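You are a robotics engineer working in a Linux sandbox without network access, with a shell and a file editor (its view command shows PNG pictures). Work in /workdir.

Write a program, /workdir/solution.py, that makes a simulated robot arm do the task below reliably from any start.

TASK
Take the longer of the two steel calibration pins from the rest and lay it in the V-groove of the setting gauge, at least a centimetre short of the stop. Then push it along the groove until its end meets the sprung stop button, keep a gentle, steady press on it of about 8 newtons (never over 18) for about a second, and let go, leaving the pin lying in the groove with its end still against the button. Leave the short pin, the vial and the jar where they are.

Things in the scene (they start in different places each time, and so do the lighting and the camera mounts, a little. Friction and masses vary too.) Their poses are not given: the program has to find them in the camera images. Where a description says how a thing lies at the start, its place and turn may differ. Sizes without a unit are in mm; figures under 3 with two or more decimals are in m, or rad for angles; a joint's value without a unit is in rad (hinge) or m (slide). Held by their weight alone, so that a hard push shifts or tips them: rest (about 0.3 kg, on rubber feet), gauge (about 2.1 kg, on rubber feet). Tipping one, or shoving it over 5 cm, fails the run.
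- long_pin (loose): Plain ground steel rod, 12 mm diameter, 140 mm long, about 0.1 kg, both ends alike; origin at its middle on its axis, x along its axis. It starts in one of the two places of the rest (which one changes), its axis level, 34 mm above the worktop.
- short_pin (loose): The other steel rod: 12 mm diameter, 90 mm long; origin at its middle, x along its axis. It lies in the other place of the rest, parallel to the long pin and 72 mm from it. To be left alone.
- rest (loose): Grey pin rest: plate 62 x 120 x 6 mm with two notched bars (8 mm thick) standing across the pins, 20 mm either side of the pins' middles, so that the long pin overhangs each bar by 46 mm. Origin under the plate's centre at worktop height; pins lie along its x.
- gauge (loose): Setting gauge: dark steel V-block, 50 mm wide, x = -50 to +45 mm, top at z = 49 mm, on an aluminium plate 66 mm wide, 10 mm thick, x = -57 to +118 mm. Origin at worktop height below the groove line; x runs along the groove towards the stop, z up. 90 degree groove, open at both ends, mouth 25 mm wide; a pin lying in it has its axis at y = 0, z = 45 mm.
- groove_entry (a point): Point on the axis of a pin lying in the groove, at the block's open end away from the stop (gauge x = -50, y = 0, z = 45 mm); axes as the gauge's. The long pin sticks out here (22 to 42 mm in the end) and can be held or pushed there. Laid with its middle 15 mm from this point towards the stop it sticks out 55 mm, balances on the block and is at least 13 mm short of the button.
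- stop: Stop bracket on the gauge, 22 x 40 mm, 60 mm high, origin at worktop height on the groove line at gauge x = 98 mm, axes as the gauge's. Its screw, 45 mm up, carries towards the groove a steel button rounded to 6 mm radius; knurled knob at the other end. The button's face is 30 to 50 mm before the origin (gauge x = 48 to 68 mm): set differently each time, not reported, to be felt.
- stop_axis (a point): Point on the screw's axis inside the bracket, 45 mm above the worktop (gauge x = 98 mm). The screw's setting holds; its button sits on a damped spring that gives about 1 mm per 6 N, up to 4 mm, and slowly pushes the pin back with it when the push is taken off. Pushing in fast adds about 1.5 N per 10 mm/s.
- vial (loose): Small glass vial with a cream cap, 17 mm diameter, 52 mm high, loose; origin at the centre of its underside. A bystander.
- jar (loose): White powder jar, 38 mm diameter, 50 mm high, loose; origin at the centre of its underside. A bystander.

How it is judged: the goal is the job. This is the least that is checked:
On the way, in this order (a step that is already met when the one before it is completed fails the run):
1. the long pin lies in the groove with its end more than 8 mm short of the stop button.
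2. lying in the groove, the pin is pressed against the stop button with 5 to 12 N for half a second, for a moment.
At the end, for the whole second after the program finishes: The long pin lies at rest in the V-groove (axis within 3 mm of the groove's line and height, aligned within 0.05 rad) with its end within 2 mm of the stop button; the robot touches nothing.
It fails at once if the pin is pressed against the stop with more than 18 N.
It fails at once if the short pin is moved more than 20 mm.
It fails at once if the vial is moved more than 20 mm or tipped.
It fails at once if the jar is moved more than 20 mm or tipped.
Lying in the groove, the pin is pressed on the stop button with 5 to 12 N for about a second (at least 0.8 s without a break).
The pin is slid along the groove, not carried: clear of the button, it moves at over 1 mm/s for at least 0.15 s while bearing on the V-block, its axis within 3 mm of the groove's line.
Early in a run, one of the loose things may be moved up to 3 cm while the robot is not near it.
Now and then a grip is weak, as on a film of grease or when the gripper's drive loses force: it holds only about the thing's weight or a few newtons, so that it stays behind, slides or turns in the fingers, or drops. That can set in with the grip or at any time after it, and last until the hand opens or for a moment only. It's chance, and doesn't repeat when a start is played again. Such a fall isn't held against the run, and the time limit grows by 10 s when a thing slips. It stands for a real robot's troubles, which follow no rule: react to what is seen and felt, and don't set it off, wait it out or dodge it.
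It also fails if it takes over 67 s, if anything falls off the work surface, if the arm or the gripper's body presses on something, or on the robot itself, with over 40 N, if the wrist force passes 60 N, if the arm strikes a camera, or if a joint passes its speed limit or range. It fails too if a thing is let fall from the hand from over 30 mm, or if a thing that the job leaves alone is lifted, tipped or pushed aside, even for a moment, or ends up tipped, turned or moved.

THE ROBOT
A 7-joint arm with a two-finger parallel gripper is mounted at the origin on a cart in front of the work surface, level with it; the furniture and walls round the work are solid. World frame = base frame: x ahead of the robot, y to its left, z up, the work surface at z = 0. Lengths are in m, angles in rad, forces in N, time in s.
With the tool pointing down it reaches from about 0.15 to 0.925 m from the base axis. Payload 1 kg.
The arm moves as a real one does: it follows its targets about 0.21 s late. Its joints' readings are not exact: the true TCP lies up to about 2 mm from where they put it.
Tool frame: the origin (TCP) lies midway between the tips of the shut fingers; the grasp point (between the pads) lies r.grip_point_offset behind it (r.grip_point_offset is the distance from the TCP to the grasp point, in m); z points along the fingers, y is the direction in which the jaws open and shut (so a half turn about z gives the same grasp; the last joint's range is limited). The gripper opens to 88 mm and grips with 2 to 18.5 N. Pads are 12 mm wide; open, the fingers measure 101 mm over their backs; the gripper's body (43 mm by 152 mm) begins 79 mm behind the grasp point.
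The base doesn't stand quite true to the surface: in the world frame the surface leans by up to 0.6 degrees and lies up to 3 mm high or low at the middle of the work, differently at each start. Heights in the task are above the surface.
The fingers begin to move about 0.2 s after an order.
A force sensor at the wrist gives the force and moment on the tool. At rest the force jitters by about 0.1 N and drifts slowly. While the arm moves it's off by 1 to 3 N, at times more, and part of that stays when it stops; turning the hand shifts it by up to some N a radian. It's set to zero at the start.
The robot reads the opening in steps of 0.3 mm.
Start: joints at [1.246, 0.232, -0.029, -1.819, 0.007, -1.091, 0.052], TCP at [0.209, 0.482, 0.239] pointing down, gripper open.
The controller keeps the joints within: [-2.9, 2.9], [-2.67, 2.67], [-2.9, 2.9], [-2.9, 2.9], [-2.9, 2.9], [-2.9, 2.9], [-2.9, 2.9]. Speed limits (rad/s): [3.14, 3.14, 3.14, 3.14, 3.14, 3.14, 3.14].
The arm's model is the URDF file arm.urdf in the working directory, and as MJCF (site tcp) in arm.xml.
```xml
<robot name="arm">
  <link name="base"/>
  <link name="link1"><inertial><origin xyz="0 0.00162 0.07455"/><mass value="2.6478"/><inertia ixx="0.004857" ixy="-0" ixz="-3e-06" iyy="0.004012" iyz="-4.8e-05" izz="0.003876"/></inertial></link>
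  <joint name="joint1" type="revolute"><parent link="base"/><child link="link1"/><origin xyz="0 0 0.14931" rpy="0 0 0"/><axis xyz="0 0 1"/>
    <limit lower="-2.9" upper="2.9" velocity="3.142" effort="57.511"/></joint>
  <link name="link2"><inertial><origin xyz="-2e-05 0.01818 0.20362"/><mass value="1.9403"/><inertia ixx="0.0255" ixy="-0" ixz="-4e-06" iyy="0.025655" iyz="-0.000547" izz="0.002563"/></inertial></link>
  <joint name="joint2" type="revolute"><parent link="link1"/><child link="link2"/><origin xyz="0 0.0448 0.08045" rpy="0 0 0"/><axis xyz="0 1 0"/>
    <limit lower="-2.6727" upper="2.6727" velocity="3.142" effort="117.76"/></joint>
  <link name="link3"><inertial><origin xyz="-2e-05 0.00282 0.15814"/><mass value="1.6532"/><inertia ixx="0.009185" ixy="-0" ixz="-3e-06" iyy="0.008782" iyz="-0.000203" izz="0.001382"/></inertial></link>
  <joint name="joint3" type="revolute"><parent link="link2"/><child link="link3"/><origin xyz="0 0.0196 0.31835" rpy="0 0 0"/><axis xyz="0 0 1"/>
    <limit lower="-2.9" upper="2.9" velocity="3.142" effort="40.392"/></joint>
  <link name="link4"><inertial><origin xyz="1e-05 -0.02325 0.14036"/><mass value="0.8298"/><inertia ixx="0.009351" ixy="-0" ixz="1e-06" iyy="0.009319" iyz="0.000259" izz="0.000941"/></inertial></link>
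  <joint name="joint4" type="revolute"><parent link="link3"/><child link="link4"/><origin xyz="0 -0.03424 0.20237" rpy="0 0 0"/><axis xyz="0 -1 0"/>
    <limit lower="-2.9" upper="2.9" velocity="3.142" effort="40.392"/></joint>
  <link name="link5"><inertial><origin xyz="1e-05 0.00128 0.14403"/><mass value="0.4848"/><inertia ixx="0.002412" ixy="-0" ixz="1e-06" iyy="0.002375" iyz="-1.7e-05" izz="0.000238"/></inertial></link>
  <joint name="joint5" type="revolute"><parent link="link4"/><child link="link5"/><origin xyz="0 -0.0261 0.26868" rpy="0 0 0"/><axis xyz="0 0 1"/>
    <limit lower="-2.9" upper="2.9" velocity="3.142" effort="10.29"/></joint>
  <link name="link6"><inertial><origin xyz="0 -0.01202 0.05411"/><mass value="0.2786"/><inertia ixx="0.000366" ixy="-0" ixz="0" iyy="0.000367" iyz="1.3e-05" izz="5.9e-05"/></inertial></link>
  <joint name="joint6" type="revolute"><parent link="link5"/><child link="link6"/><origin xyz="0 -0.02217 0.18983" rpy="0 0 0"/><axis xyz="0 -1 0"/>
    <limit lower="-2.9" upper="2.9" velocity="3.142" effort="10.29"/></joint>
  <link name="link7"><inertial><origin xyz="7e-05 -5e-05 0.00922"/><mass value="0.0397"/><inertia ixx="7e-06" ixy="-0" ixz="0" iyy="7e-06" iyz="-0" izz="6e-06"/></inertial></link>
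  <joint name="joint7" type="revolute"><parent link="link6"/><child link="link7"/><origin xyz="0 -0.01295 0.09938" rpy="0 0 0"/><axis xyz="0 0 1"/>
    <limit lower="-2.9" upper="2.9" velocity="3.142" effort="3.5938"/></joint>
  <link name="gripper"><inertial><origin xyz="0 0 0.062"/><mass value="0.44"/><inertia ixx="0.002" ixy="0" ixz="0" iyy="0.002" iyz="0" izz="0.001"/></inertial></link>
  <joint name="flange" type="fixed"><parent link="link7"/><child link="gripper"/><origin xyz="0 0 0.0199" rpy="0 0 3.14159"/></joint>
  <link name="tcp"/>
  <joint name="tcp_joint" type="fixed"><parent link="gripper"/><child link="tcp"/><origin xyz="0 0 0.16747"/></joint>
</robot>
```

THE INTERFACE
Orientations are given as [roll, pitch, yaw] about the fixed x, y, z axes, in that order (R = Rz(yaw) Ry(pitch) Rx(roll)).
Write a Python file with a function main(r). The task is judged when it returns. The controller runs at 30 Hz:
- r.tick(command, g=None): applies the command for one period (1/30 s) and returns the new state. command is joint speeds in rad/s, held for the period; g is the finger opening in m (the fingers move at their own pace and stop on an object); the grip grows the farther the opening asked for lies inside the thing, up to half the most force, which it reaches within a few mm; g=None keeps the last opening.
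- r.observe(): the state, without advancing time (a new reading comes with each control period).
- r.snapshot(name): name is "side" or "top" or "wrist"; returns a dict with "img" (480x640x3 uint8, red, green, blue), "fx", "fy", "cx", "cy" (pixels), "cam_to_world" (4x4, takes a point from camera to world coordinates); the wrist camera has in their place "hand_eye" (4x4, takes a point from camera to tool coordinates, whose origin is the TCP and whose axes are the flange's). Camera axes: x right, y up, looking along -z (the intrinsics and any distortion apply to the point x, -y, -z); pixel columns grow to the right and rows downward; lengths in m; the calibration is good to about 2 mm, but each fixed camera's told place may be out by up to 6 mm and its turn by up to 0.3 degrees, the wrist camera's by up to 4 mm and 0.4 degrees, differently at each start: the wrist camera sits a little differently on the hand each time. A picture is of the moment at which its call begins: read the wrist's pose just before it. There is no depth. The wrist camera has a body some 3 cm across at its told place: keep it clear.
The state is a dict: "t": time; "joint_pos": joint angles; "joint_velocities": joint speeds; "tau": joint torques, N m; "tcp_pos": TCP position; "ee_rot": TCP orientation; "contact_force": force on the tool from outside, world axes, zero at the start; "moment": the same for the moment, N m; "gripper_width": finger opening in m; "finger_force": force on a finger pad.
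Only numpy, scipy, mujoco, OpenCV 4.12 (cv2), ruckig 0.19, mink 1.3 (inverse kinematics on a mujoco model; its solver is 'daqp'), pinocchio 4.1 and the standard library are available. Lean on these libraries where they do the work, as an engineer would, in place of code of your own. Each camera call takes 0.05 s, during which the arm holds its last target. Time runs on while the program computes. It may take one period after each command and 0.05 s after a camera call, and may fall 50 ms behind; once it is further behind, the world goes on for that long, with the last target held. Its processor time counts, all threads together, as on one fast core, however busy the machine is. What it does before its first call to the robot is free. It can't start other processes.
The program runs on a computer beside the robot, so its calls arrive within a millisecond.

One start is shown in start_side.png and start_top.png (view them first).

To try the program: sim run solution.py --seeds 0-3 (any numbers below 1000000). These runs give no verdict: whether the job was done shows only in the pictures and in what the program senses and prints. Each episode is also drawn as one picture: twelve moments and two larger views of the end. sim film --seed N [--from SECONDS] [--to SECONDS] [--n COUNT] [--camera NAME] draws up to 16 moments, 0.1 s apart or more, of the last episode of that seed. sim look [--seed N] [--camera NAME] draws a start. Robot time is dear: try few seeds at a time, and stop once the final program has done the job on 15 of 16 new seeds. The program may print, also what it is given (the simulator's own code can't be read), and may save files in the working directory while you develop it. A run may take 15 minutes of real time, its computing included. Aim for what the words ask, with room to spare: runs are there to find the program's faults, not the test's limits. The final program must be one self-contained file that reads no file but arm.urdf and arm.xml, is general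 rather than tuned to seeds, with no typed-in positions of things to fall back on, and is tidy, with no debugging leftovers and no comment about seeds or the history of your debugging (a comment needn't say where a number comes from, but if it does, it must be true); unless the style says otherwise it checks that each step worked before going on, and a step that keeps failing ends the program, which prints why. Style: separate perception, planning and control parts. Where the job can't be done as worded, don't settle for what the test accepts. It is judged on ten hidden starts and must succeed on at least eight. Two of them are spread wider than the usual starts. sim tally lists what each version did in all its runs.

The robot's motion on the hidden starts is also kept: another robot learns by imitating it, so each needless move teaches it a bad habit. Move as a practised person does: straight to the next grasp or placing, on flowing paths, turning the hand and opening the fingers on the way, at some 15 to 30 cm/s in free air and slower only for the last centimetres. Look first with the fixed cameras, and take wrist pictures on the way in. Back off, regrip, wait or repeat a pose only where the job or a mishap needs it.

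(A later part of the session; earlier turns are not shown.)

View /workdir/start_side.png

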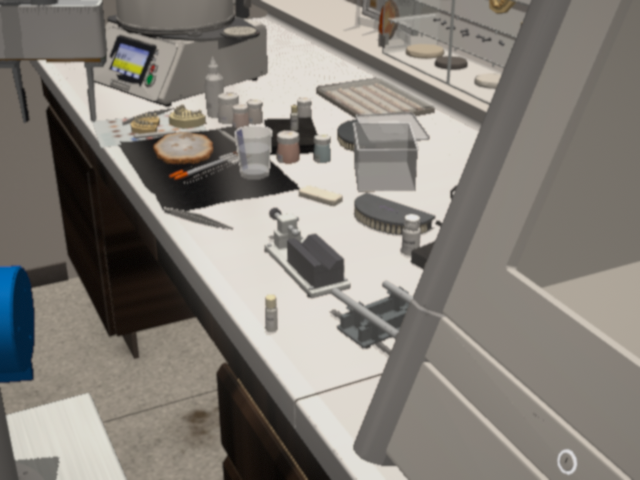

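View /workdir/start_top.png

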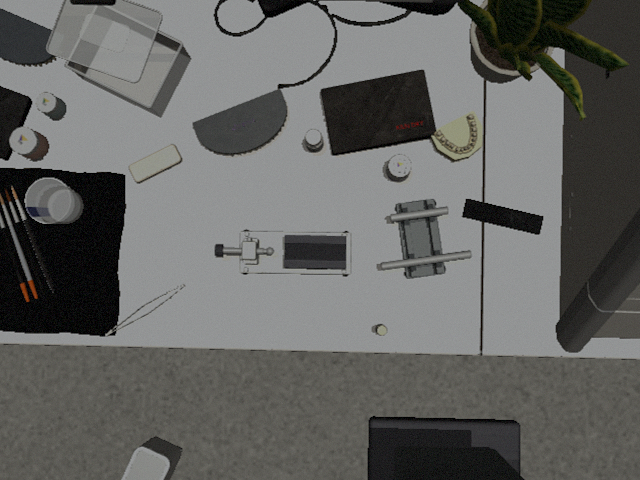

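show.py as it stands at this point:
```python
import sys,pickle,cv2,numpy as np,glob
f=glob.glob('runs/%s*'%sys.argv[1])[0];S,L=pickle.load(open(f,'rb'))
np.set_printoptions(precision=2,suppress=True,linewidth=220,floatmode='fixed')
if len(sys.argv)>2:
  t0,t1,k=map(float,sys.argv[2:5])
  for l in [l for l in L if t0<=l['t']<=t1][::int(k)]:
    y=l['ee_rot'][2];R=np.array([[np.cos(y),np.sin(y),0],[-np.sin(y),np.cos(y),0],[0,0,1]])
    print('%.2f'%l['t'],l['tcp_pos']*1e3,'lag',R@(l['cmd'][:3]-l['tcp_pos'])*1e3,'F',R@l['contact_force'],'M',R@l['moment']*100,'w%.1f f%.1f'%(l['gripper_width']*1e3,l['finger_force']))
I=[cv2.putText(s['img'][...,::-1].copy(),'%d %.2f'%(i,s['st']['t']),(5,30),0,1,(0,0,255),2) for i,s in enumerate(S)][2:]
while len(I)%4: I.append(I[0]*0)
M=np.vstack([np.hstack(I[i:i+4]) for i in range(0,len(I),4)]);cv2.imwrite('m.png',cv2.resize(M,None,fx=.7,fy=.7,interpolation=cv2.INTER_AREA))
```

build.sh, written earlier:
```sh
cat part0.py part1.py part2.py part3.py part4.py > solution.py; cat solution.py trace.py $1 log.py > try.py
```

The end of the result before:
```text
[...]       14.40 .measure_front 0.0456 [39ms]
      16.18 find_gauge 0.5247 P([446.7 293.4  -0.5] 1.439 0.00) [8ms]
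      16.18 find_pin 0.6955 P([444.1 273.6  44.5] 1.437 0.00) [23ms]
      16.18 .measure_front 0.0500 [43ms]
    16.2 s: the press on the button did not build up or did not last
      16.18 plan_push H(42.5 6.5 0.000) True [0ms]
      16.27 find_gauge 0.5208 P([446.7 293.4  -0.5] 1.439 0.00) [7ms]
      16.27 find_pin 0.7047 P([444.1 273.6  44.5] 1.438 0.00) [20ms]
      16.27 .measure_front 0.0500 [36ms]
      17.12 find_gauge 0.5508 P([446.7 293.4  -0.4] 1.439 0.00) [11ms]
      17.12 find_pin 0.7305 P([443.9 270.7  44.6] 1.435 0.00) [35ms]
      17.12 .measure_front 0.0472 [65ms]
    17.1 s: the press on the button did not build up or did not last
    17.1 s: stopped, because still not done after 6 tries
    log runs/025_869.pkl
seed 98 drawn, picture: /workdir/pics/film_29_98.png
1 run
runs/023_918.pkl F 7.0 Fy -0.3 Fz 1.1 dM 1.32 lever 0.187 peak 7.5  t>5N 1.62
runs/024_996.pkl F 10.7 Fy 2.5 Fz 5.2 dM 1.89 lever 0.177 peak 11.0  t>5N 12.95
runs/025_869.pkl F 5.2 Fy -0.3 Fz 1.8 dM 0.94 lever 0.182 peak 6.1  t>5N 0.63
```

```bash
cd /workdir; python3 show.py 025 7.5 14 3; python3 show.py 024 6.8 9.2 4;  python3 show.py 024 15.6 21 4; python3 - <<'E'
import pickle,cv2,numpy as np
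o=[]
for f in ('024_996','023_918'):
  S,L=pickle.load(open(f'runs/{f}.pkl','rb'))
  o.append(np.hstack([cv2.resize(s['img'][150:350,250:520,::-1],None,fx=2.3,fy=2.3,interpolation=cv2.INTER_CUBIC) for s in S if s['name']=='top']))
  W=[s['img'][...,::-1] for s in S if s['name']=='wrist']
  o.append(cv2.resize(np.hstack([W[4],W[-4],W[-3]]),o[-1].shape[1::-1]))
cv2.imwrite('m.png',np.vstack(o))
E
```

View /workdir/m.png

```text
7.50 [437.87 224.63  36.93] lag [-0.12  0.27 -2.52] F [-0.45  1.48  0.77] M [6.94 4.89 1.18] w11.6 f9.3
7.60 [437.95 224.58  36.17] lag [-0.07  0.36 -2.56] F [-0.99  1.96  2.86] M [17.43  8.40  1.76] w11.6 f9.3
7.70 [438.01 224.52  35.47] lag [-0.02  0.42  0.94] F [-1.02  2.18  3.26] M [17.26  8.88  2.22] w11.6 f9.3
7.80 [438.06 224.62  35.38] lag [-0.13  0.46  1.06] F [-0.02  0.98 -0.04] M [ 1.17 -1.23 -0.10] w13.7 f0.0
7.95 [437.61 224.43  35.39] lag [-1.23  0.19  1.49] F [-0.08  0.92 -0.05] M [-0.78  0.70 -0.17] w20.6 f0.0
8.05 [437.42 224.48  35.78] lag [-6.37 -0.25  1.72] F [ 0.11  1.01 -0.06] M [-0.04 -0.42 -0.30] w20.1 f0.0
8.15 [437.16 223.14  36.73] lag [-7.81 -0.25  1.37] F [ 0.31  0.22 -0.69] M [-8.47 -5.44  0.62] w11.6 f9.2
8.25 [436.37 219.41  37.33] lag [-4.01 -0.53  0.82] F [ 0.27  0.97 -0.74] M [-0.66  0.81 -0.68] w11.6 f9.2
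8.35 [436.15 217.04  37.84] lag [-0.39 -0.41  0.31] F [-0.11  0.89 -1.11] M [-0.11  1.15 -0.86] w11.6 f9.2
8.45 [436.19 216.54  38.12] lag [ 1.58 -0.28  0.03] F [ 0.16  1.02 -0.94] M [1.42 0.82 0.39] w11.6 f9.2
8.55 [436.20 216.50  38.12] lag [ 3.02 -0.27  0.03] F [ 0.12  0.85 -1.00] M [1.72 0.67 0.95] w11.6 f9.2
8.65 [436.10 216.96  38.27] lag [ 3.98 -0.42 -0.12] F [-0.00  0.92 -1.13] M [1.08 3.14 0.46] w11.6 f9.2
8.75 [436.76 218.50  38.87] lag [ 3.76  0.03 -0.72] F [-0.37  1.42 -1.56] M [2.66 3.31 2.46] w11.6 f9.2
8.85 [437.32 220.14  39.11] lag [ 3.46  0.37 -0.96] F [-0.23  1.28 -0.88] M [3.05 2.78 3.28] w11.6 f9.2
8.95 [437.59 221.52  38.93] lag [ 3.46  0.46 -0.78] F [-0.52  1.17 -1.06] M [3.72 2.98 3.00] w11.6 f9.2
9.05 [437.82 222.82  38.75] lag [ 3.54  0.51 -0.60] F [ 0.02  1.17 -0.89] M [4.15 2.45 1.98] w11.6 f9.2
9.15 [438.07 224.06  38.65] lag [ 3.67  0.60 -0.50] F [-0.00  1.53 -1.09] M [4.82 2.76 3.06] w11.6 f9.2
9.25 [438.21 225.64  38.59] lag [ 3.49  0.53 -0.44] F [-0.05  1.09 -1.02] M [4.34 2.34 2.45] w11.6 f9.2
9.35 [438.30 227.42  38.55] lag [ 3.12  0.38 -0.40] F [-0.33  1.09 -0.95] M [4.48 3.01 2.03] w11.6 f9.2
9.45 [438.42 228.99  38.52] lag [ 2.95  0.29 -0.37] F [-0.14  1.21 -1.16] M [4.02 2.32 1.72] w11.6 f9.2
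9.55 [438.57 230.45  38.51] lag [ 2.87  0.24 -0.35] F [-0.17  1.05 -0.91] M [3.66 2.55 2.08] w11.6 f9.2
9.65 [438.74 231.89  38.50] lag [ 2.82  0.22 -0.35] F [-0.04  1.15 -1.17] M [2.96 3.25 2.47] w11.6 f9.2
9.75 [438.91 233.31  38.50] lag [ 2.80  0.20 -0.35] F [-0.06  1.33 -1.06] M [3.48 2.85 2.88] w11.6 f9.2
9.85 [439.09 234.72  38.50] lag [ 2.78  0.20 -0.35] F [-0.24  1.29 -1.27] M [2.64 2.69 2.65] w11.6 f9.2
9.95 [439.27 236.11  38.50] lag [ 2.27  0.23 -0.35] F [-0.15  1.26 -0.96] M [2.83 2.66 2.58] w11.6 f9.2
10.05 [439.43 237.35  38.50] lag [ 0.63  0.19 -0.35] F [-0.31  1.47 -0.99] M [3.39 2.22 2.92] w11.6 f9.2
10.15 [439.81 237.98  38.66] lag [-0.08  0.48 -0.51] F [-0.34  1.06  0.10] M [-0.05 -0.15 -0.00] w17.3 f0.0
10.25 [439.95 238.13  38.77] lag [-0.25  0.60 -0.62] F [-0.03  1.06  0.01] M [ 0.59 -0.06  0.70] w20.6 f0.0
10.35 [439.94 238.12  38.78] lag [-0.24  0.59 -0.63] F [-0.00  0.98 -0.06] M [-0.19  0.05  0.23] w20.9 f0.0
10.55 [439.92 238.13  38.78] lag [-1.59  0.70 -0.63] F [-0.10  0.92  0.12] M [ 0.22 -0.10 -0.09] w20.9 f0.0
10.65 [439.92 238.12  38.77] lag [-6.54  0.44 -0.62] F [-0.05  1.09 -0.02] M [-0.93  0.17  0.05] w20.4 f0.0
10.75 [439.38 236.70  38.18] lag [-7.58  0.17 -0.03] F [0.65 1.14 1.95] M [  1.85 -16.73   0.80] w11.6 f9.3
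10.85 [439.02 234.24  38.23] lag [-5.13  0.16 -0.08] F [0.42 0.78 1.48] M [ -8.35 -11.26  -1.76] w11.6 f9.3
10.95 [438.69 232.32  38.29] lag [-3.18  0.08 -0.14] F [0.13 0.13 0.54] M [-18.67  -8.62  -2.79] w11.6 f9.3
11.05 [438.25 230.85  38.23] lag [-1.66 -0.17 -0.08] F [-0.09  1.13  0.01] M [ 0.44  0.01 -0.76] w13.7 f0.0
11.15 [437.40 229.59  37.88] lag [-0.31 -0.85  0.27] F [-0.11  1.15 -0.18] M [-0.66  0.32 -0.44] w20.1 f0.0
11.25 [437.56 229.24  38.03] lag [ 0.02 -0.65  0.13] F [ 0.07  0.87 -0.24] M [-0.70  0.58  0.32] w20.9 f0.0
11.40 [437.81 229.08  38.20] lag [-0.27 -0.28 -0.05] F [-0.09  0.99  0.02] M [-0.83 -0.10  0.28] w20.9 f0.0
11.55 [438.09 228.93  38.39] lag [-3.75 -0.12 -0.24] F [-0.09  0.93 -0.09] M [-0.17 -0.63  0.51] w20.9 f0.0
11.65 [438.40 227.77  38.59] lag [-4.86  0.37 -0.44] F [0.14 0.97 0.15] M [ 9.38 -4.90 -0.17] w12.1 f0.5
11.75 [437.96 225.60  38.55] lag [-2.67  0.23 -0.40] F [ 0.52  1.13 -0.29] M [ 2.27 -5.27 -2.04] w11.6 f9.2
11.85 [437.77 224.09  38.55] lag [-0.37  0.26 -0.39] F [ 0.42  1.21 -0.07] M [ 1.77 -4.65 -0.64] w11.6 f9.2
11.95 [437.72 223.74  38.54] lag [ 1.50  0.29 -0.39] F [ 0.24  1.11 -0.19] M [ 2.05 -4.47 -1.32] w11.6 f9.2
12.05 [437.70 223.72  38.54] lag [ 2.93  0.27 -0.39] F [0.12 1.16 0.05] M [ 2.55 -2.60  0.10] w11.6 f8.5
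12.15 [437.64 223.94  38.59] lag [ 4.13  0.19 -0.44] F [-0.35  0.62 -0.45] M [-5.95  6.11  0.01] w11.6 f8.5
12.25 [437.82 225.15  38.88] lag [ 4.30  0.21 -0.73] F [-0.31  1.14 -0.72] M [0.14 1.77 0.08] w11.6 f8.5
12.35 [438.23 226.70  38.86] lag [ 4.11  0.41 -0.71] F [-0.21  1.09 -0.54] M [2.12 2.17 0.39] w11.6 f8.5
12.45 [438.36 228.13  38.72] lag [ 4.08  0.35 -0.57] F [-0.52  1.68 -0.29] M [11.28  4.97  0.49] w11.6 f8.5
12.55 [438.51 229.52  38.61] lag [ 4.08  0.31 -0.45] F [-0.51  1.89  0.34] M [15.19  7.43  0.00] w11.6 f8.5
12.65 [438.75 231.44  38.60] lag [ 3.54  0.30 -0.45] F [-0.63  1.75  0.48] M [14.63  7.28 -0.58] w11.6 f9.2
12.75 [438.97 233.21  38.59] lag [ 3.16  0.28 -0.44] F [-0.46  1.78  0.51] M [14.24  8.40 -0.47] w11.6 f9.2
12.85 [439.16 234.77  38.59] lag [ 2.99  0.26 -0.44] F [-0.60  2.04  0.85] M [15.54  9.65  1.47] w11.6 f9.2
12.95 [439.34 236.23  38.59] lag [ 2.42  0.29 -0.44] F [-0.48  2.08  0.67] M [16.56 10.37 -0.11] w11.6 f9.2
13.05 [439.39 236.77  38.54] lag [ 1.48  0.23 -0.39] F [-2.24  1.85  2.28] M [14.68 41.12  0.40] w11.6 f9.2
13.15 [439.90 237.92  38.60] lag [ 0.24  0.58 -0.45] F [-0.01  1.12  0.00] M [-0.59  0.21  1.10] w17.0 f0.0
13.25 [439.77 238.27  38.53] lag [-0.09  0.40 -0.38] F [-1.16  2.00  0.30] M [17.00 23.48 -1.99] w20.6 f0.6
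13.35 [439.74 238.27  38.50] lag [-0.09  0.37 -0.35] F [-1.39  2.05  0.02] M [17.46 23.76 -1.01] w20.9 f0.7
13.55 [439.73 238.28  38.50] lag [-1.41  0.45 -0.35] F [-1.53  2.14  0.14] M [16.26 27.40 -1.79] w20.9 f0.8
13.65 [439.93 238.26  38.50] lag [-5.53  0.43 -0.35] F [-1.59 -0.31 -0.60] M [-27.95  32.81  -3.65] w20.4 f0.9
13.75 [439.49 237.62  38.14] lag [-6.09  0.18  0.01] F [0.37 1.54 1.19] M [  5.74 -10.77  -1.61] w11.6 f9.3
13.85 [439.22 235.93  38.23] lag [-4.37  0.13 -0.08] F [0.28 0.67 0.00] M [-8.34 -6.06 -2.77] w11.6 f9.3
13.95 [438.90 234.44  38.29] lag [-2.86  0.01 -0.14] F [ 0.45  0.21 -0.15] M [-14.08  -5.42  -1.32] w11.6 f9.2
6.81 [584.75 199.64  30.50] lag [-0.17  0.74 -2.05] F [ 0.10 -0.81 -0.11] M [-3.21  0.06  0.99] w0.5 f0.0
6.94 [584.94 199.76  29.81] lag [ 1.78  0.82 -1.36] F [-0.02 -0.66  0.18] M [-3.54  0.53  1.54] w0.5 f0.0
7.08 [584.74 200.07  29.16] lag [ 5.22  0.61 -0.71] F [ 0.05 -0.90 -0.00] M [-2.96  0.94  2.10] w0.5 f0.0
7.21 [584.75 202.46  28.70] lag [ 6.57  0.41 -0.25] F [-0.06 -0.48 -0.07] M [-3.07  0.94  1.25] w0.5 f0.0
7.34 [585.04 204.10  28.79] lag [ 8.65  0.55 -0.34] F [-5.54 -0.33  1.99] M [  2.57 100.18   2.20] w0.5 f2.8
7.47 [585.03 204.11  28.76] lag [12.37  0.60 -0.31] F [-8.78  1.07  4.20] M [ 25.74 152.81   5.11] w0.5 f4.4
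7.61 [585.05 204.18  28.75] lag [16.03  0.71 -0.30] F [-11.63   1.97   6.17] M [ 42.68 197.81   5.85] w0.5 f5.6
7.74 [586.36 207.63  28.76] lag [16.18  1.71 -0.31] F [-9.38 -0.14  3.21] M [ 15.03 163.93   7.30] w0.5 f4.7
7.88 [587.14 211.14  28.75] lag [16.34  2.16 -0.30] F [-9.64 -0.23  3.23] M [  7.06 167.03   7.20] w0.5 f4.8
8.01 [587.70 214.50  28.75] lag [16.67  2.41 -0.30] F [-9.28 -0.45  2.96] M [  4.97 165.53   7.12] w0.5 f4.7
8.14 [588.19 217.86  28.73] lag [17.01  2.60 -0.28] F [-9.09 -0.18  2.76] M [  4.61 164.97   6.03] w0.5 f4.7
8.28 [588.68 221.23  28.72] lag [17.34  2.79 -0.27] F [-9.21 -0.32  2.75] M [  3.71 164.06   7.01] w0.5 f4.7
8.41 [589.14 224.67  28.71] lag [17.54  2.98 -0.26] F [-9.60 -0.47  3.13] M [  3.55 166.67   6.60] w0.5 f4.7
8.54 [589.55 228.51  28.71] lag [11.61  3.38 -0.26] F [-9.02 -0.71  2.63] M [ -2.43 157.86   5.94] w0.5 f4.5
8.68 [589.58 230.08  28.70] lag [-2.16  2.59 -0.25] F [-7.64 -0.90  2.08] M [ -6.23 136.96   5.12] w0.5 f3.9
8.81 [589.61 230.01  28.67] lag [-11.56   2.35  -0.21] F [-0.98 -1.60  0.53] M [-16.90  18.30   1.75] w0.5 f0.5
8.94 [586.94 226.74  28.30] lag [-8.76  0.29  0.15] F [ 0.23 -0.89 -0.18] M [-3.10 -1.10  2.43] w0.5 f0.0
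9.07 [586.15 222.68  28.65] lag [-4.64 -0.11 -0.20] F [ 0.42 -0.86 -0.12] M [-3.60 -0.81  1.86] w0.5 f0.0
15.62 [589.12 223.96  39.53] lag [-0.31  0.56  0.65] F [-0.87  2.22  4.79] M [48.02 10.67  5.27] w11.6 f9.3
15.76 [589.50 224.11  39.38] lag [-0.54  0.97  0.84] F [ 0.12 -0.56 -0.01] M [-2.66 -0.50  1.18] w19.1 f0.0
15.89 [588.90 223.95  39.38] lag [-5.91  0.51  1.41] F [ 0.34 -0.61  0.10] M [-2.68 -0.94  1.84] w20.9 f0.0
16.02 [588.57 221.45  40.01] lag [-14.71   0.05   1.36] F [ 0.43 -0.53 -0.07] M [-3.03 -1.40  1.46] w20.9 f0.0
16.21 [587.74 209.80  41.55] lag [-5.97  0.52  0.27] F [-0.02 -0.47  0.44] M [-2.98  1.47  2.42] w20.9 f0.0
16.34 [587.63 205.65  42.29] lag [-1.83  0.79 -0.46] F [-0.04 -0.77 -0.06] M [-3.20  0.07  2.17] w17.0 f0.0
16.48 [587.22 204.93  42.34] lag [-1.08  0.46 -0.51] F [ 0.48 -0.53 -0.23] M [ 1.05 -4.77  1.49] w11.6 f9.2
16.61 [587.24 204.74  42.40] lag [ 0.41  0.52 -0.57] F [ 0.53 -0.56 -0.14] M [ 2.87 -4.85  1.56] w11.6 f9.2
16.74 [587.28 204.56  42.41] lag [ 2.54  0.59 -0.59] F [ 0.45 -0.39 -0.15] M [ 3.54 -4.37  0.81] w11.6 f9.2
16.88 [587.12 205.06  42.48] lag [ 3.92  0.39 -0.65] F [-0.06 -0.62 -0.30] M [-1.93  2.79  0.81] w11.6 f9.2
17.01 [587.78 207.11  43.26] lag [ 3.69  0.86 -1.43] F [ 0.25 -0.53 -0.50] M [-1.80  1.82  2.16] w11.6 f9.3
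17.14 [588.08 209.24  43.12] lag [ 3.40  0.95 -1.29] F [ 0.31 -0.47 -0.55] M [-1.72  1.37  2.21] w11.6 f9.3
17.27 [588.12 211.13  42.82] lag [ 3.38  0.81 -0.99] F [-0.32 -0.05  0.15] M [5.30 4.22 1.99] w11.6 f9.2
17.41 [588.26 212.91  42.69] lag [ 3.47  0.78 -0.86] F [-0.09  0.12  0.23] M [9.80 4.25 2.42] w11.6 f9.3
17.54 [588.45 214.62  42.63] lag [ 3.61  0.82 -0.80] F [-0.12  0.28  0.62] M [15.10  5.83  2.86] w11.6 f9.3
17.68 [588.61 217.08  42.60] lag [ 3.02  0.74 -0.77] F [0.08 0.00 0.53] M [13.42  5.09  2.93] w11.6 f9.3
17.81 [588.78 219.21  42.58] lag [ 2.75  0.71 -0.76] F [-0.32  0.27  0.63] M [14.53  6.07  1.73] w11.6 f9.3
17.94 [588.93 221.15  42.57] lag [ 2.66  0.68 -0.74] F [-0.51  0.18  0.51] M [15.87  7.11  2.01] w11.6 f9.3
18.07 [589.09 223.06  42.56] lag [ 2.61  0.66 -0.74] F [-0.36  0.55  0.80] M [17.40  7.12  2.48] w11.6 f9.3
18.21 [589.21 224.60  42.54] lag [ 2.94  0.63 -0.72] F [-1.36  0.47  0.92] M [19.37 26.68  2.36] w11.6 f9.3
18.34 [589.08 225.09  42.33] lag [ 4.21  0.46 -0.50] F [-3.64  0.83  1.78] M [27.87 65.69  1.82] w11.6 f9.2
18.48 [589.02 225.54  42.19] lag [ 4.62  0.34 -0.26] F [-5.65  1.58  2.67] M [ 36.85 105.21   2.09] w11.6 f9.3
18.61 [589.02 225.71  42.17] lag [ 4.85  0.32 -0.02] F [-6.54  1.60  2.93] M [ 41.93 118.87   2.39] w11.6 f9.3
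18.74 [589.04 225.80  42.19] lag [4.97 0.34 0.18] F [-6.69  1.72  2.55] M [ 39.74 123.71   2.67] w11.6 f9.3
18.88 [589.05 225.85  42.24] lag [5.08 0.35 0.33] F [-6.90  1.57  2.09] M [ 36.98 123.83   3.25] w11.6 f9.3
19.01 [589.08 225.89  42.29] lag [5.17 0.38 0.41] F [-6.76  1.37  1.50] M [ 33.77 124.74   2.87] w11.6 f9.3
19.14 [589.11 225.94  42.34] lag [5.27 0.40 0.44] F [-6.79  1.14  1.23] M [ 30.20 125.87   3.02] w11.6 f9.3
19.27 [589.15 225.97  42.40] lag [5.38 0.44 0.42] F [-6.92  1.10  1.09] M [ 28.13 126.20   3.17] w11.6 f9.3
19.41 [589.17 225.99  42.42] lag [5.49 0.45 0.42] F [-6.84  0.98  0.95] M [ 27.89 127.77   3.60] w11.6 f9.3
19.54 [589.19 226.00  42.44] lag [5.59 0.47 0.42] F [-7.00  1.08  1.02] M [ 27.57 129.83   4.26] w11.6 f9.3
19.68 [589.20 226.01  42.45] lag [5.69 0.49 0.43] F [-7.25  0.92  1.08] M [ 27.72 130.59   4.57] w11.6 f9.3
19.86 [589.21 226.04  42.46] lag [5.33 0.53 0.43] F [-7.10  1.05  1.10] M [ 27.01 132.15   4.04] w11.6 f9.3
19.99 [589.21 226.03  42.46] lag [3.48 0.51 0.43] F [-7.05  1.12  0.94] M [ 28.28 130.77   3.99] w11.6 f9.3
20.12 [589.22 226.02  42.46] lag [1.63 0.50 0.43] F [-6.92  0.95  1.09] M [ 28.35 126.75   3.98] w11.6 f9.3
20.26 [589.26 225.94  42.39] lag [-0.17  0.53  0.50] F [-5.40  1.83  2.54] M [ 42.78 101.76   2.48] w11.6 f9.3
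20.39 [589.20 225.63  42.36] lag [-1.72  0.48  0.53] F [-4.01  1.83  2.24] M [42.65 72.89  2.16] w11.6 f9.3
20.52 [589.34 225.19  42.59] lag [-3.10  0.64  0.30] F [-2.48  1.11  1.31] M [32.86 45.53  3.33] w11.6 f9.3
20.66 [589.75 224.77  43.18] lag [-2.47  1.10 -0.29] F [-1.23 -0.26 -0.21] M [ 6.61 24.83  3.41] w11.6 f9.3
20.79 [590.03 225.29  43.83] lag [-2.85  1.34 -0.89] F [ 0.35 -0.73  0.06] M [-3.07 -1.36  1.41] w19.1 f0.0
20.93 [589.87 224.93  44.16] lag [-2.47  1.21  4.51] F [ 0.11 -0.80  0.00] M [-3.25 -0.40  1.59] w20.9 f0.0
```

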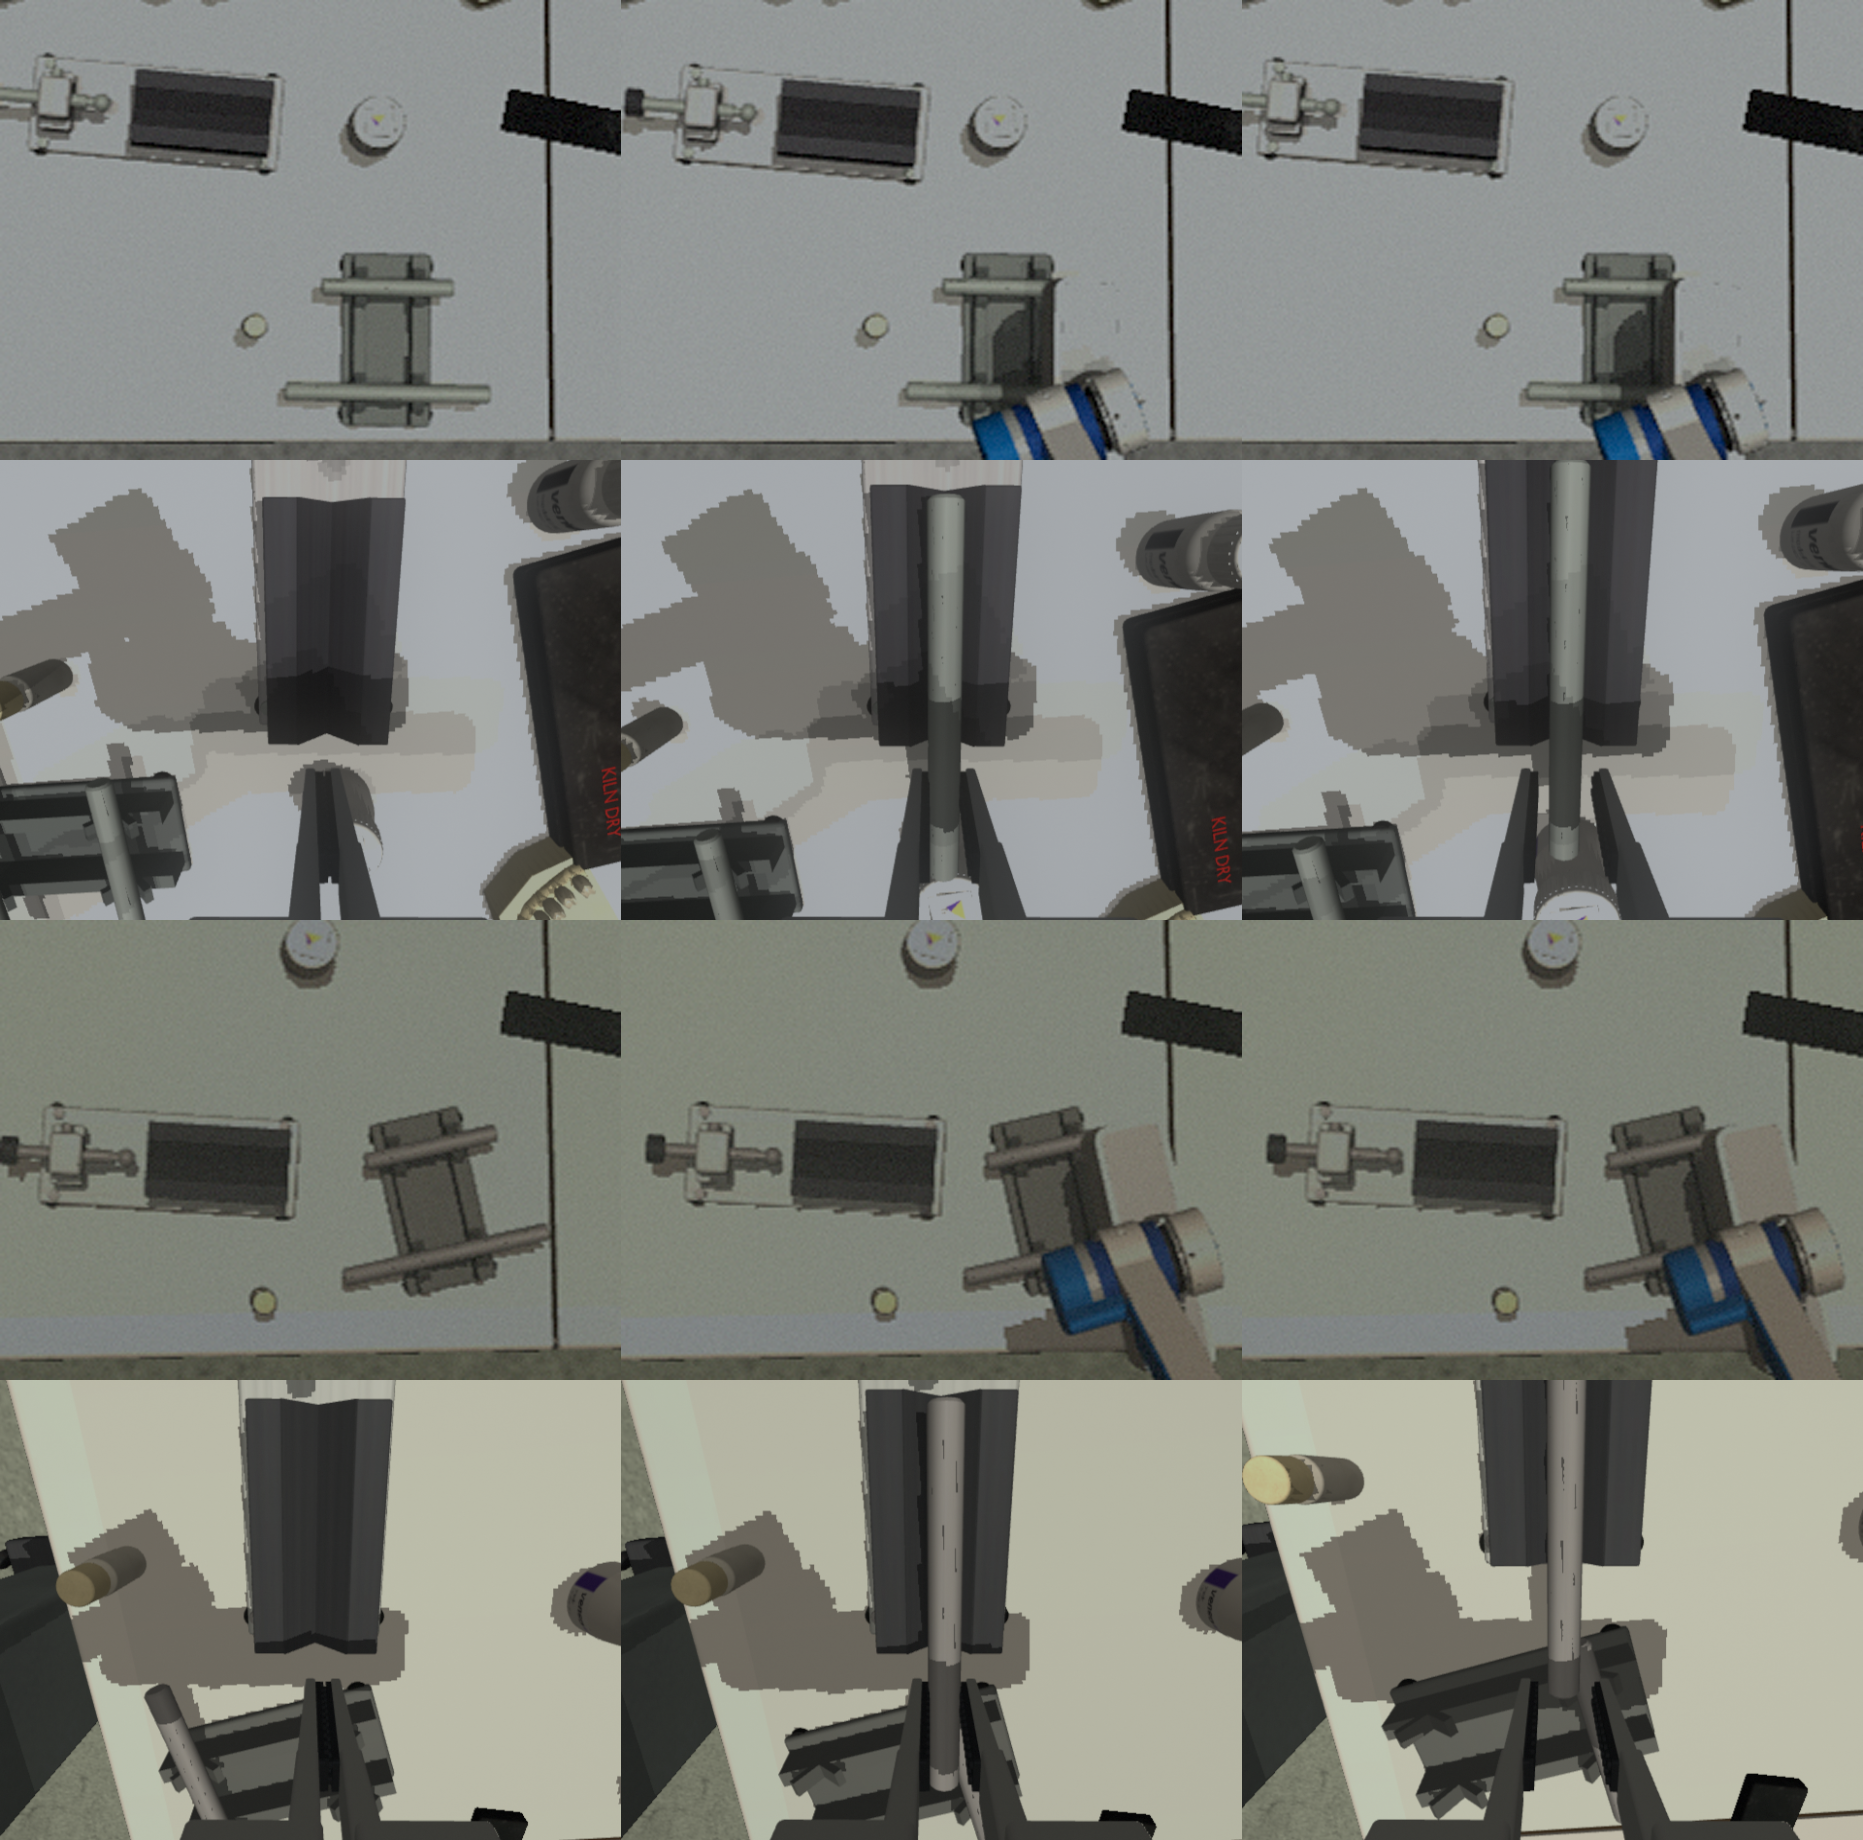

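```bash
cd /workdir; cat part0.py part2.py part3.py
```

```bash
cd /workdir; cat part4.py
```

```bash
cd /workdir; cat part1.py; cat build.sh trace.py inject.py show.py
```

```text
"""Lay the long calibration pin in the gauge's V-groove and press it gently against the stop.

The file has four parts: perception (pictures to poses), planning (poses to hand poses),
control (hand poses to joint speeds) and the job, which runs the steps and checks each one.
Lengths are in m, angles in rad, forces in N.
"""
from collections import deque
from dataclasses import dataclass, replace
from itertools import product

import cv2
import mink
import mujoco
import numpy as np
import ruckig
from scipy.spatial.transform import Rotation

cv2.setNumThreads(1)

MM = 1e-3
UP = np.array([0.0, 0.0, 1.0])

PIN_LENGTH, SHORT_PIN_LENGTH, PIN_RADIUS = 140 * MM, 90 * MM, 6 * MM
REST_PIN_Y, REST_PIN_Z = 36 * MM, 34 * MM
ENTRY_X, BLOCK_END_X, BLOCK_HALF_WIDTH, BLOCK_TOP = -50 * MM, 45 * MM, 25 * MM, 49 * MM
GROOVE_HALF_WIDTH, GROOVE_Z = 12.5 * MM, 45 * MM
BUTTON_NEAREST, BUTTON_FARTHEST = 48 * MM, 68 * MM
VIAL_RADIUS, VIAL_HEIGHT, JAR_RADIUS, JAR_HEIGHT = 8.5 * MM, 52 * MM, 19 * MM, 50 * MM
PAD_HALF_WIDTH, FINGER_THICKNESS = 6 * MM, 7 * MM


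class Failure(Exception):
    """The job cannot go on; the message says why."""


class Mishap(Exception):
    """A step went wrong in a way that finding the pin again and starting over can mend."""


def rot_z(angle):
    c, s = np.cos(angle), np.sin(angle)
    return np.array([[c, -s, 0.0], [s, c, 0.0], [0.0, 0.0, 1.0]])


def wrap(angle):
    return (angle + np.pi) % (2 * np.pi) - np.pi


def level_distance(a, b):
    return float(np.hypot(*(a - b)[:2]))


@dataclass(frozen=True)
class Pose:
    """A place with a heading. A positive dip lowers the end that the heading points to."""
    pos: np.ndarray
    yaw: float
    dip: float = 0.0

    @property
    def frame(self):
        c, s = np.cos(self.dip), np.sin(self.dip)
        return rot_z(self.yaw) @ [[c, 0.0, s], [0.0, 1.0, 0.0], [-s, 0.0, c]]

    @property
    def axis(self):
        return self.frame[:, 0]

    def point(self, x=0.0, y=0.0, z=0.0):
        return self.pos + self.frame @ [x, y, z]

    def world(self, points):
        return self.pos + points @ self.frame.T

    def local(self, points):
        return (points - self.pos) @ self.frame

    def shifted(self, x=0.0, y=0.0, z=0.0):
        """Moved along its own axes."""
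        return replace(self, pos=self.point(x, y, z))

    def moved(self, offset):
        """Moved along the world's axes."""
        return replace(self, pos=self.pos + offset)

    def at_height(self, z):
        return self.moved((z - self.pos[2]) * UP)

    def reversed(self):
        return Pose(self.pos, wrap(self.yaw + np.pi), -self.dip)

    def facing(self, yaw):
        """This pose or its reverse, whichever heads nearer to yaw."""
        return self if np.cos(self.yaw - yaw) >= 0 else self.reversed()


@dataclass(frozen=True)
class Hold:
    """How the pin sits in the hand."""
    reach: float         # from the pads to the pin's middle, along the pin
    depth: float         # from the fingertips up to the pin's axis
    dip: float = 0.0     # how far the pin has turned down between the pads

    def pin(self, hand):
        return Pose(hand.point(z=self.depth), hand.yaw, hand.dip + self.dip).shifted(self.reach)

    def hand(self, pin):
        return Pose(pin.point(-self.reach), pin.yaw, pin.dip - self.dip).shifted(z=-self.depth)


@dataclass(frozen=True)
class Solid:
    """An upright box with rounded corners; its pose is the middle of its top."""
    pose: Pose
    half_sizes: tuple = (0.0, 0.0)
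    radius: float = 0.0

    def distance(self, points):
        """Level distance of points from its side, negative inside."""
        outside = np.abs(self.pose.local(points)[..., :2]) - self.half_sizes
        return np.linalg.norm(np.maximum(outside, 0), axis=-1) + np.minimum(outside.max(axis=-1), 0) - self.radius


# ---------------------------------------------------------------------------------------------
# Planning
# ---------------------------------------------------------------------------------------------

GRIP_DEPTH, REGRIP_DEPTH, PUSH_DEPTH = 8 * MM, 6.5 * MM, 5 * MM    # fingertips below the pin's axis
SHORTEST_REACH = 33 * MM      # the pads just miss the rest's bar; farther out the pin turns in them more easily
WIDE, NARROW = 30 * MM, 21 * MM                                    # openings for coming down and for letting go
USUAL_GAP, LEAST_GAP = 15 * MM, 11.5 * MM                          # from the laid pin to the button
BLOCK_MARGIN = 4 * MM                                              # from the fingers to the V-block
AMPLE_ROOM, LEAST_ROOM = 4 * MM, 1.5 * MM                          # from the laid pin to other things
LONGEST_SHIFT = 36 * MM
MAX_WRIST_TURN = 2.6


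def box(pose, x_range, y, half_width, top, radius=0.0):
    """A solid from sizes in mm in the frame of a thing."""
    middle = pose.shifted(np.mean(x_range) * MM, y * MM, top * MM)
    return Solid(middle, (np.ptp(x_range) / 2 * MM, half_width * MM), radius * MM)


def gauge_solids(gauge):
    """Plate, V-block, bracket and screw."""
    return [box(gauge, (-58, 119), 0, 35, 13), box(gauge, (-50, 45), 0, 25, 49),
            box(gauge, (87, 109), 0, 20, 60), box(gauge, (57, 155), 0, 0, 54, 9)]


def rest_solids(rest):
    """Plate, bars, notches, and the short pin with its crest."""
    solids = [box(rest, (-31, 31), 0, 60, 9), box(rest, (-39, 39), -36, 0, 37, 6), box(rest, (-42, 42), -36, 0, 40, 3)]
    for bar in ((-24, -16), (16, 24)):
        solids += [box(rest, bar, 0, 60, 25), box(rest, bar, 36, 14, 37), box(rest, bar, -36, 14, 37)]
    return solids


def clearance(solids, points):
    """Least level distance, over the last list of points, to the solids that stand higher than them."""
    gaps = [np.where(points[..., 2] < s.pose.pos[2] + 0.5 * MM, s.distance(points), np.inf) for s in solids]
    return np.min(gaps + [np.full(points.shape[:-1], 0.1)], axis=0).min(axis=-1)


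def grid_points(xs, ys, zs=(0.0,)):
    return np.array([(x, y, z) for x in xs for y in ys for z in zs])


def finger_points(opening, back=0.0):
    """The fingertips' footprint in the hand's frame, swept back by a distance."""
    ys = np.linspace(min(opening / 2, PIN_RADIUS), opening / 2 + FINGER_THICKNESS, 4)
    return grid_points(np.linspace(-PAD_HALF_WIDTH - back, PAD_HALF_WIDTH, 3 + round(back / 4 / MM)), [*ys, *-ys])


PIN_UNDERSIDE = np.array([(x, PIN_RADIUS * np.sin(a), -PIN_RADIUS * np.cos(a))
                          for x in np.linspace(-PIN_LENGTH / 2, PIN_LENGTH / 2, 36) for a in np.linspace(-1.5, 1.5, 7)])


def pin_in_groove(gauge, front):
    """Pose of a pin that lies in the groove with its front end at a gauge x."""
    return gauge.shifted(front - PIN_LENGTH / 2, 0, GROOVE_Z)


def front_in_groove(gauge, pin):
    """Gauge x of the front end of a pin that lies balanced in the groove, otherwise None."""
    x, y, z = gauge.local(pin.pos)
    aligned = abs(np.sin(pin.yaw - gauge.yaw)) < 0.04 and abs(pin.dip) < 0.08
    return x + PIN_LENGTH / 2 if aligned and abs(y) < 3 * MM and abs(z - GROOVE_Z) < 6 * MM and x > ENTRY_X else None


def reach_for(front):
    """The shortest reach that keeps the fingers off the V-block with the pin's front end at a gauge x."""
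    return front - PIN_LENGTH / 2 - ENTRY_X + PAD_HALF_WIDTH + BLOCK_MARGIN


def room_to_lie(gauge, front, solids):
    return clearance(solids, pin_in_groove(gauge, front).world(PIN_UNDERSIDE))


def plan_lay(gauge, button, solids):
    """Gauge x at which to lay the pin's front end: farther in if something stands behind the entry."""
    usual = min(button - USUAL_GAP, SHORTEST_REACH - reach_for(0.0) - 2 * MM)
    fronts = np.linspace(usual, button - LEAST_GAP, 12)
    return next((front for front in fronts if room_to_lie(gauge, front, solids) > AMPLE_ROOM), fronts[-1])


def plan_shift(gauge, button, solids):
    """How far the gauge has to be slid towards its stop for the pin to fit behind it; mostly not at all."""
    if room_to_lie(gauge, button - LEAST_GAP, solids) > LEAST_ROOM:
        return 0.0
    for shift in np.arange(4 * MM, LONGEST_SHIFT, 2 * MM):
        if room_to_lie(gauge.shifted(shift), button - USUAL_GAP, solids) > AMPLE_ROOM + 1 * MM:
            return shift
    raise Failure("a thing that must be left alone stands where the pin would have to lie")


def plan_grasp(pin, least_reach, heading, surface, solids):
    """Which way round to take the pin, and how: the pin's pose seen that way, the hold and the opening."""
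    options = []
    for way in (pin, pin.reversed()):
        if abs(wrap(way.yaw - np.arctan2(way.pos[1], way.pos[0]))) > MAX_WRIST_TURN:
            continue
        for reach in np.arange(least_reach, 63 * MM, 2 * MM):
            height = way.point(-reach)[2] - surface - PAD_HALF_WIDTH * abs(np.sin(way.dip))
            hold = Hold(reach, float(np.clip(height - 0.5 * MM, 5 * MM, GRIP_DEPTH)))
            for opening in (WIDE, NARROW):
                room = clearance(solids, hold.hand(way).world(finger_points(opening)))
                cost = (reach + 10 * MM * abs(wrap(way.yaw - heading)) + 10 * max(0.0, 2.5 * MM - room)
                        + 0.1 * (WIDE - opening))
                options.append((cost, room, way, hold, opening))
    _, room, *grasp = min(options, key=lambda option: option[0])
    if room < -2 * MM:
        raise Failure("there is no room for the fingers beside the pin")
    return grasp


def plan_push(gauge, front, button, solids):
    """How to push the laid pin: with shut fingers on its end if there is room, else gripping it.

    Returns the hold and whether the pin is gripped.
    """
    pin = pin_in_groove(gauge, front)
    behind = Hold(PIN_LENGTH / 2 + PAD_HALF_WIDTH, PUSH_DEPTH)
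    if clearance(solids, behind.hand(pin).shifted(30 * MM).world(finger_points(NARROW, 34 * MM))) > 3 * MM:
        return behind, False
    return Hold(reach_for(button + 4 * MM), REGRIP_DEPTH), True


def plan_landing(hand, hold, surface, solids, bystanders, bare):
    """The nearest free place on the worktop for a pin that hangs askew in the hand: a hand pose."""
    shape = np.vstack([grid_points(hold.reach + np.linspace(-0.5, 0.5, 12) * PIN_LENGTH, [0.0]),
                       grid_points([0.0], [-16 * MM, 16 * MM])])
    steps = np.arange(-0.12, 0.121, 0.012)
    moves, turns = grid_points(steps, steps), np.arange(-0.9, 0.91, 0.3)
    base = np.array([*hand.pos[:2], surface])
    now = base + shape @ rot_z(hand.yaw).T
    places = np.concatenate([base + moves[:, None] + shape @ rot_z(hand.yaw + turn).T for turn in turns])
    crowding = np.maximum(0, 16 * MM - clearance(solids + bystanders, places))
    for share in (0.33, 0.67):
        on_the_way = now + share * (places - now)
        crowding += np.maximum(0, 12 * MM - clearance(bystanders, on_the_way))
        crowding += 0.1 * np.maximum(0, 6 * MM - clearance(solids, on_the_way[:, 8:12]))
    cost = np.linalg.norm(places - now, axis=-1).max(axis=1) + 20 * crowding + 0.2 * (1 - bare(places))
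    turn, move = divmod(int(cost.argmin()), len(moves))
    return Pose(base + moves[move], hand.yaw + turns[turn])


# ---------------------------------------------------------------------------------------------
# Control
# ---------------------------------------------------------------------------------------------

PERIOD, FINGER_DELAY = 1 / 30, 0.2
POINTING_DOWN = np.diag([1.0, -1.0, -1.0])
SENSOR_TO_TCP = 180 * MM
MAX_TURN_SPEED, MAX_JOINT_SPEED = 1.3, 2.4
MAX_ACCELERATION, MAX_JERK = np.array([0.8] * 3 + [4.0] * 2), np.array([8.0] * 3 + [40.0] * 2)
MAX_FORCE = 38.0
FREE_SPEED, CARRY_SPEED, NEAR_SPEED = 0.28, 0.19, 0.1
SEAT_SPEED, SLIDE_SPEED = 10 * MM, 14 * MM


class Arm:
    """Moves the hand on smooth paths whose goal may change at any time, and takes the pictures."""

    def __init__(self, robot):
        model = mujoco.MjModel.from_xml_path("arm.xml")
        self.joints = mink.Configuration(model)
        self.hand_task = mink.FrameTask("tcp", "site", position_cost=1.0, orientation_cost=0.3)
        self.posture_task = mink.PostureTask(model, cost=1e-3)
        speeds = {model.joint(i).name: MAX_JOINT_SPEED for i in range(model.njnt)}
        self.limits = [mink.ConfigurationLimit(model, min_distance_from_limits=0.05), mink.VelocityLimit(model, speeds)]
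        self.generator = ruckig.Ruckig(5, PERIOD)
        self.motion, self.sample = ruckig.InputParameter(5), ruckig.OutputParameter(5)

        self.robot, self.state = robot, robot.observe()
        self.recent = deque([self.state], maxlen=3)
        self.joints.update(self.state["joint_pos"])
        self.posture_task.set_target(self.state["joint_pos"])
        self.motion.current_position = [*self.hand.pos, self.hand.yaw, self.hand.dip]
        self.opening = None
        self.goal = self.speeds = self.sent = None
        self.go(self.hand, 0.1)

    @property
    def hand(self):
        """Where the hand is; upright with no dip when the fingers point down."""
        _, dip, yaw = self.state["ee_rot"]
        return Pose(np.array(self.state["tcp_pos"]), yaw, dip)

    @property
    def command(self):
        """Where the hand has been told to be; the arm follows a little later."""
        *pos, yaw, dip = self.motion.current_position
        return Pose(np.array(pos), yaw, dip)

    @property
    def force(self):
        return np.mean([state["contact_force"] for state in self.recent], axis=0)

    @property
    def moment(self):
        return np.mean([state["moment"] for state in self.recent], axis=0)

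    @property
    def width(self):
        return self.state["gripper_width"]

    @property
    def squeeze(self):
        return self.state["finger_force"]

    @property
    def time(self):
        return self.state["t"]

    def skeleton(self):
        """Points along the arm, from the elbow to the gripper's body."""
        bodies = [self.joints.data.body(name).xpos for name in ("link4", "link5", "link6", "gripper")]
        chain = np.array([*bodies, self.hand.point(z=0.1)])
        return np.vstack([np.linspace(a, b, 4) for a, b in zip(chain, chain[1:])])

    def left(self):
        return float(np.linalg.norm(self.hand.pos - self.goal.pos))

    def left_level(self):
        return level_distance(self.hand.pos, self.goal.pos)

    def go(self, goal, speed, vertical_speed=None, urgency=1):
        """Head for a goal on a straight line or, given vertical_speed, with the height at its own pace."""
        way = np.abs(goal.pos - self.command.pos) * [1, 1, vertical_speed is None]
        speeds = speed * np.maximum(way / (np.linalg.norm(way) + 1e-9), 0.3)
        timing = [ruckig.Synchronization.Time] * 5
        if vertical_speed:
            speeds[2], timing[2] = vertical_speed, ruckig.Synchronization.No
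        bearing = np.arctan2(goal.pos[1], goal.pos[0])     # the last joint is mid-range when the yaw equals it
        self.motion.max_acceleration, self.motion.max_jerk = urgency * MAX_ACCELERATION, urgency ** 2 * MAX_JERK
        self.motion.per_dof_synchronization = timing
        self.motion.max_velocity = [*speeds, MAX_TURN_SPEED, MAX_TURN_SPEED]
        self.motion.target_position = [*goal.pos, bearing + wrap(goal.yaw - bearing), goal.dip]
        self.goal, self.speeds, self.sent = goal, (speed, vertical_speed), False

    def step(self, periods=1):
        """Send one command, which covers that many periods of the path."""
        for _ in range(periods):
            self.sent = self.generator.update(self.motion, self.sample) == ruckig.Result.Finished
            self.sample.pass_to_input(self.motion)
        target = self.command
        rotation = mink.SO3.from_matrix(target.frame @ POINTING_DOWN)
        self.hand_task.set_target(mink.SE3.from_rotation_and_translation(rotation, target.pos))
        speeds = mink.solve_ik(self.joints, [self.hand_task, self.posture_task], PERIOD, "daqp", 1e-6, limits=self.limits)
        self.joints.integrate_inplace(speeds, PERIOD)
        self.state = self.robot.tick(speeds, self.opening)
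        self.recent.append(self.state)
        if np.linalg.norm(self.force) > MAX_FORCE:
            raise Failure("the hand ran into something")

    def run(self, until, timeout=6.0):
        """Step until a condition holds; returns whether it did in time."""
        end = self.time + timeout
        while not until():
            if self.time >= end:
                return False
            self.step()
        return True

    def wait(self, duration):
        self.run(lambda: False, duration)

    def move(self, goal, speed, within=2.5 * MM):
        self.go(goal, speed)
        if not self.run(lambda: self.left() < within):
            raise Failure("the arm does not get to where it is sent")

    def halt(self):
        """Brake hard, a little past where the hand is."""
        hand, command = self.hand, self.command
        self.go(replace(hand, pos=hand.pos + 0.4 * (command.pos - hand.pos)), 0.3, urgency=4)
        self.run(lambda: self.sent and self.left() < 8 * MM, 0.6)

    def lower(self, goal, speed, force, within=2.5 * MM, rebound=0.0):
        """Go down to a goal, but stop where the hand is if it meets a force; returns whether it did."""
        before = self.force[2]
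        self.go(goal, NEAR_SPEED, speed)
        self.run(lambda: self.force[2] - before > force or self.left() < within, 3.0)
        met = self.force[2] - before > force
        if met:
            self.go(self.command.at_height(self.hand.pos[2] + rebound), NEAR_SPEED, urgency=2)
        return met

    def snapshot(self, camera):
        """A picture and the tool's pose at that moment. The path runs ahead first, as the call holds it up."""
        self.step(periods=2)
        tool = np.eye(4)
        tool[:3, :3] = Rotation.from_euler("xyz", self.state["ee_rot"]).as_matrix()
        tool[:3, 3] = self.state["tcp_pos"]
        return self.robot.snapshot(camera), tool
```

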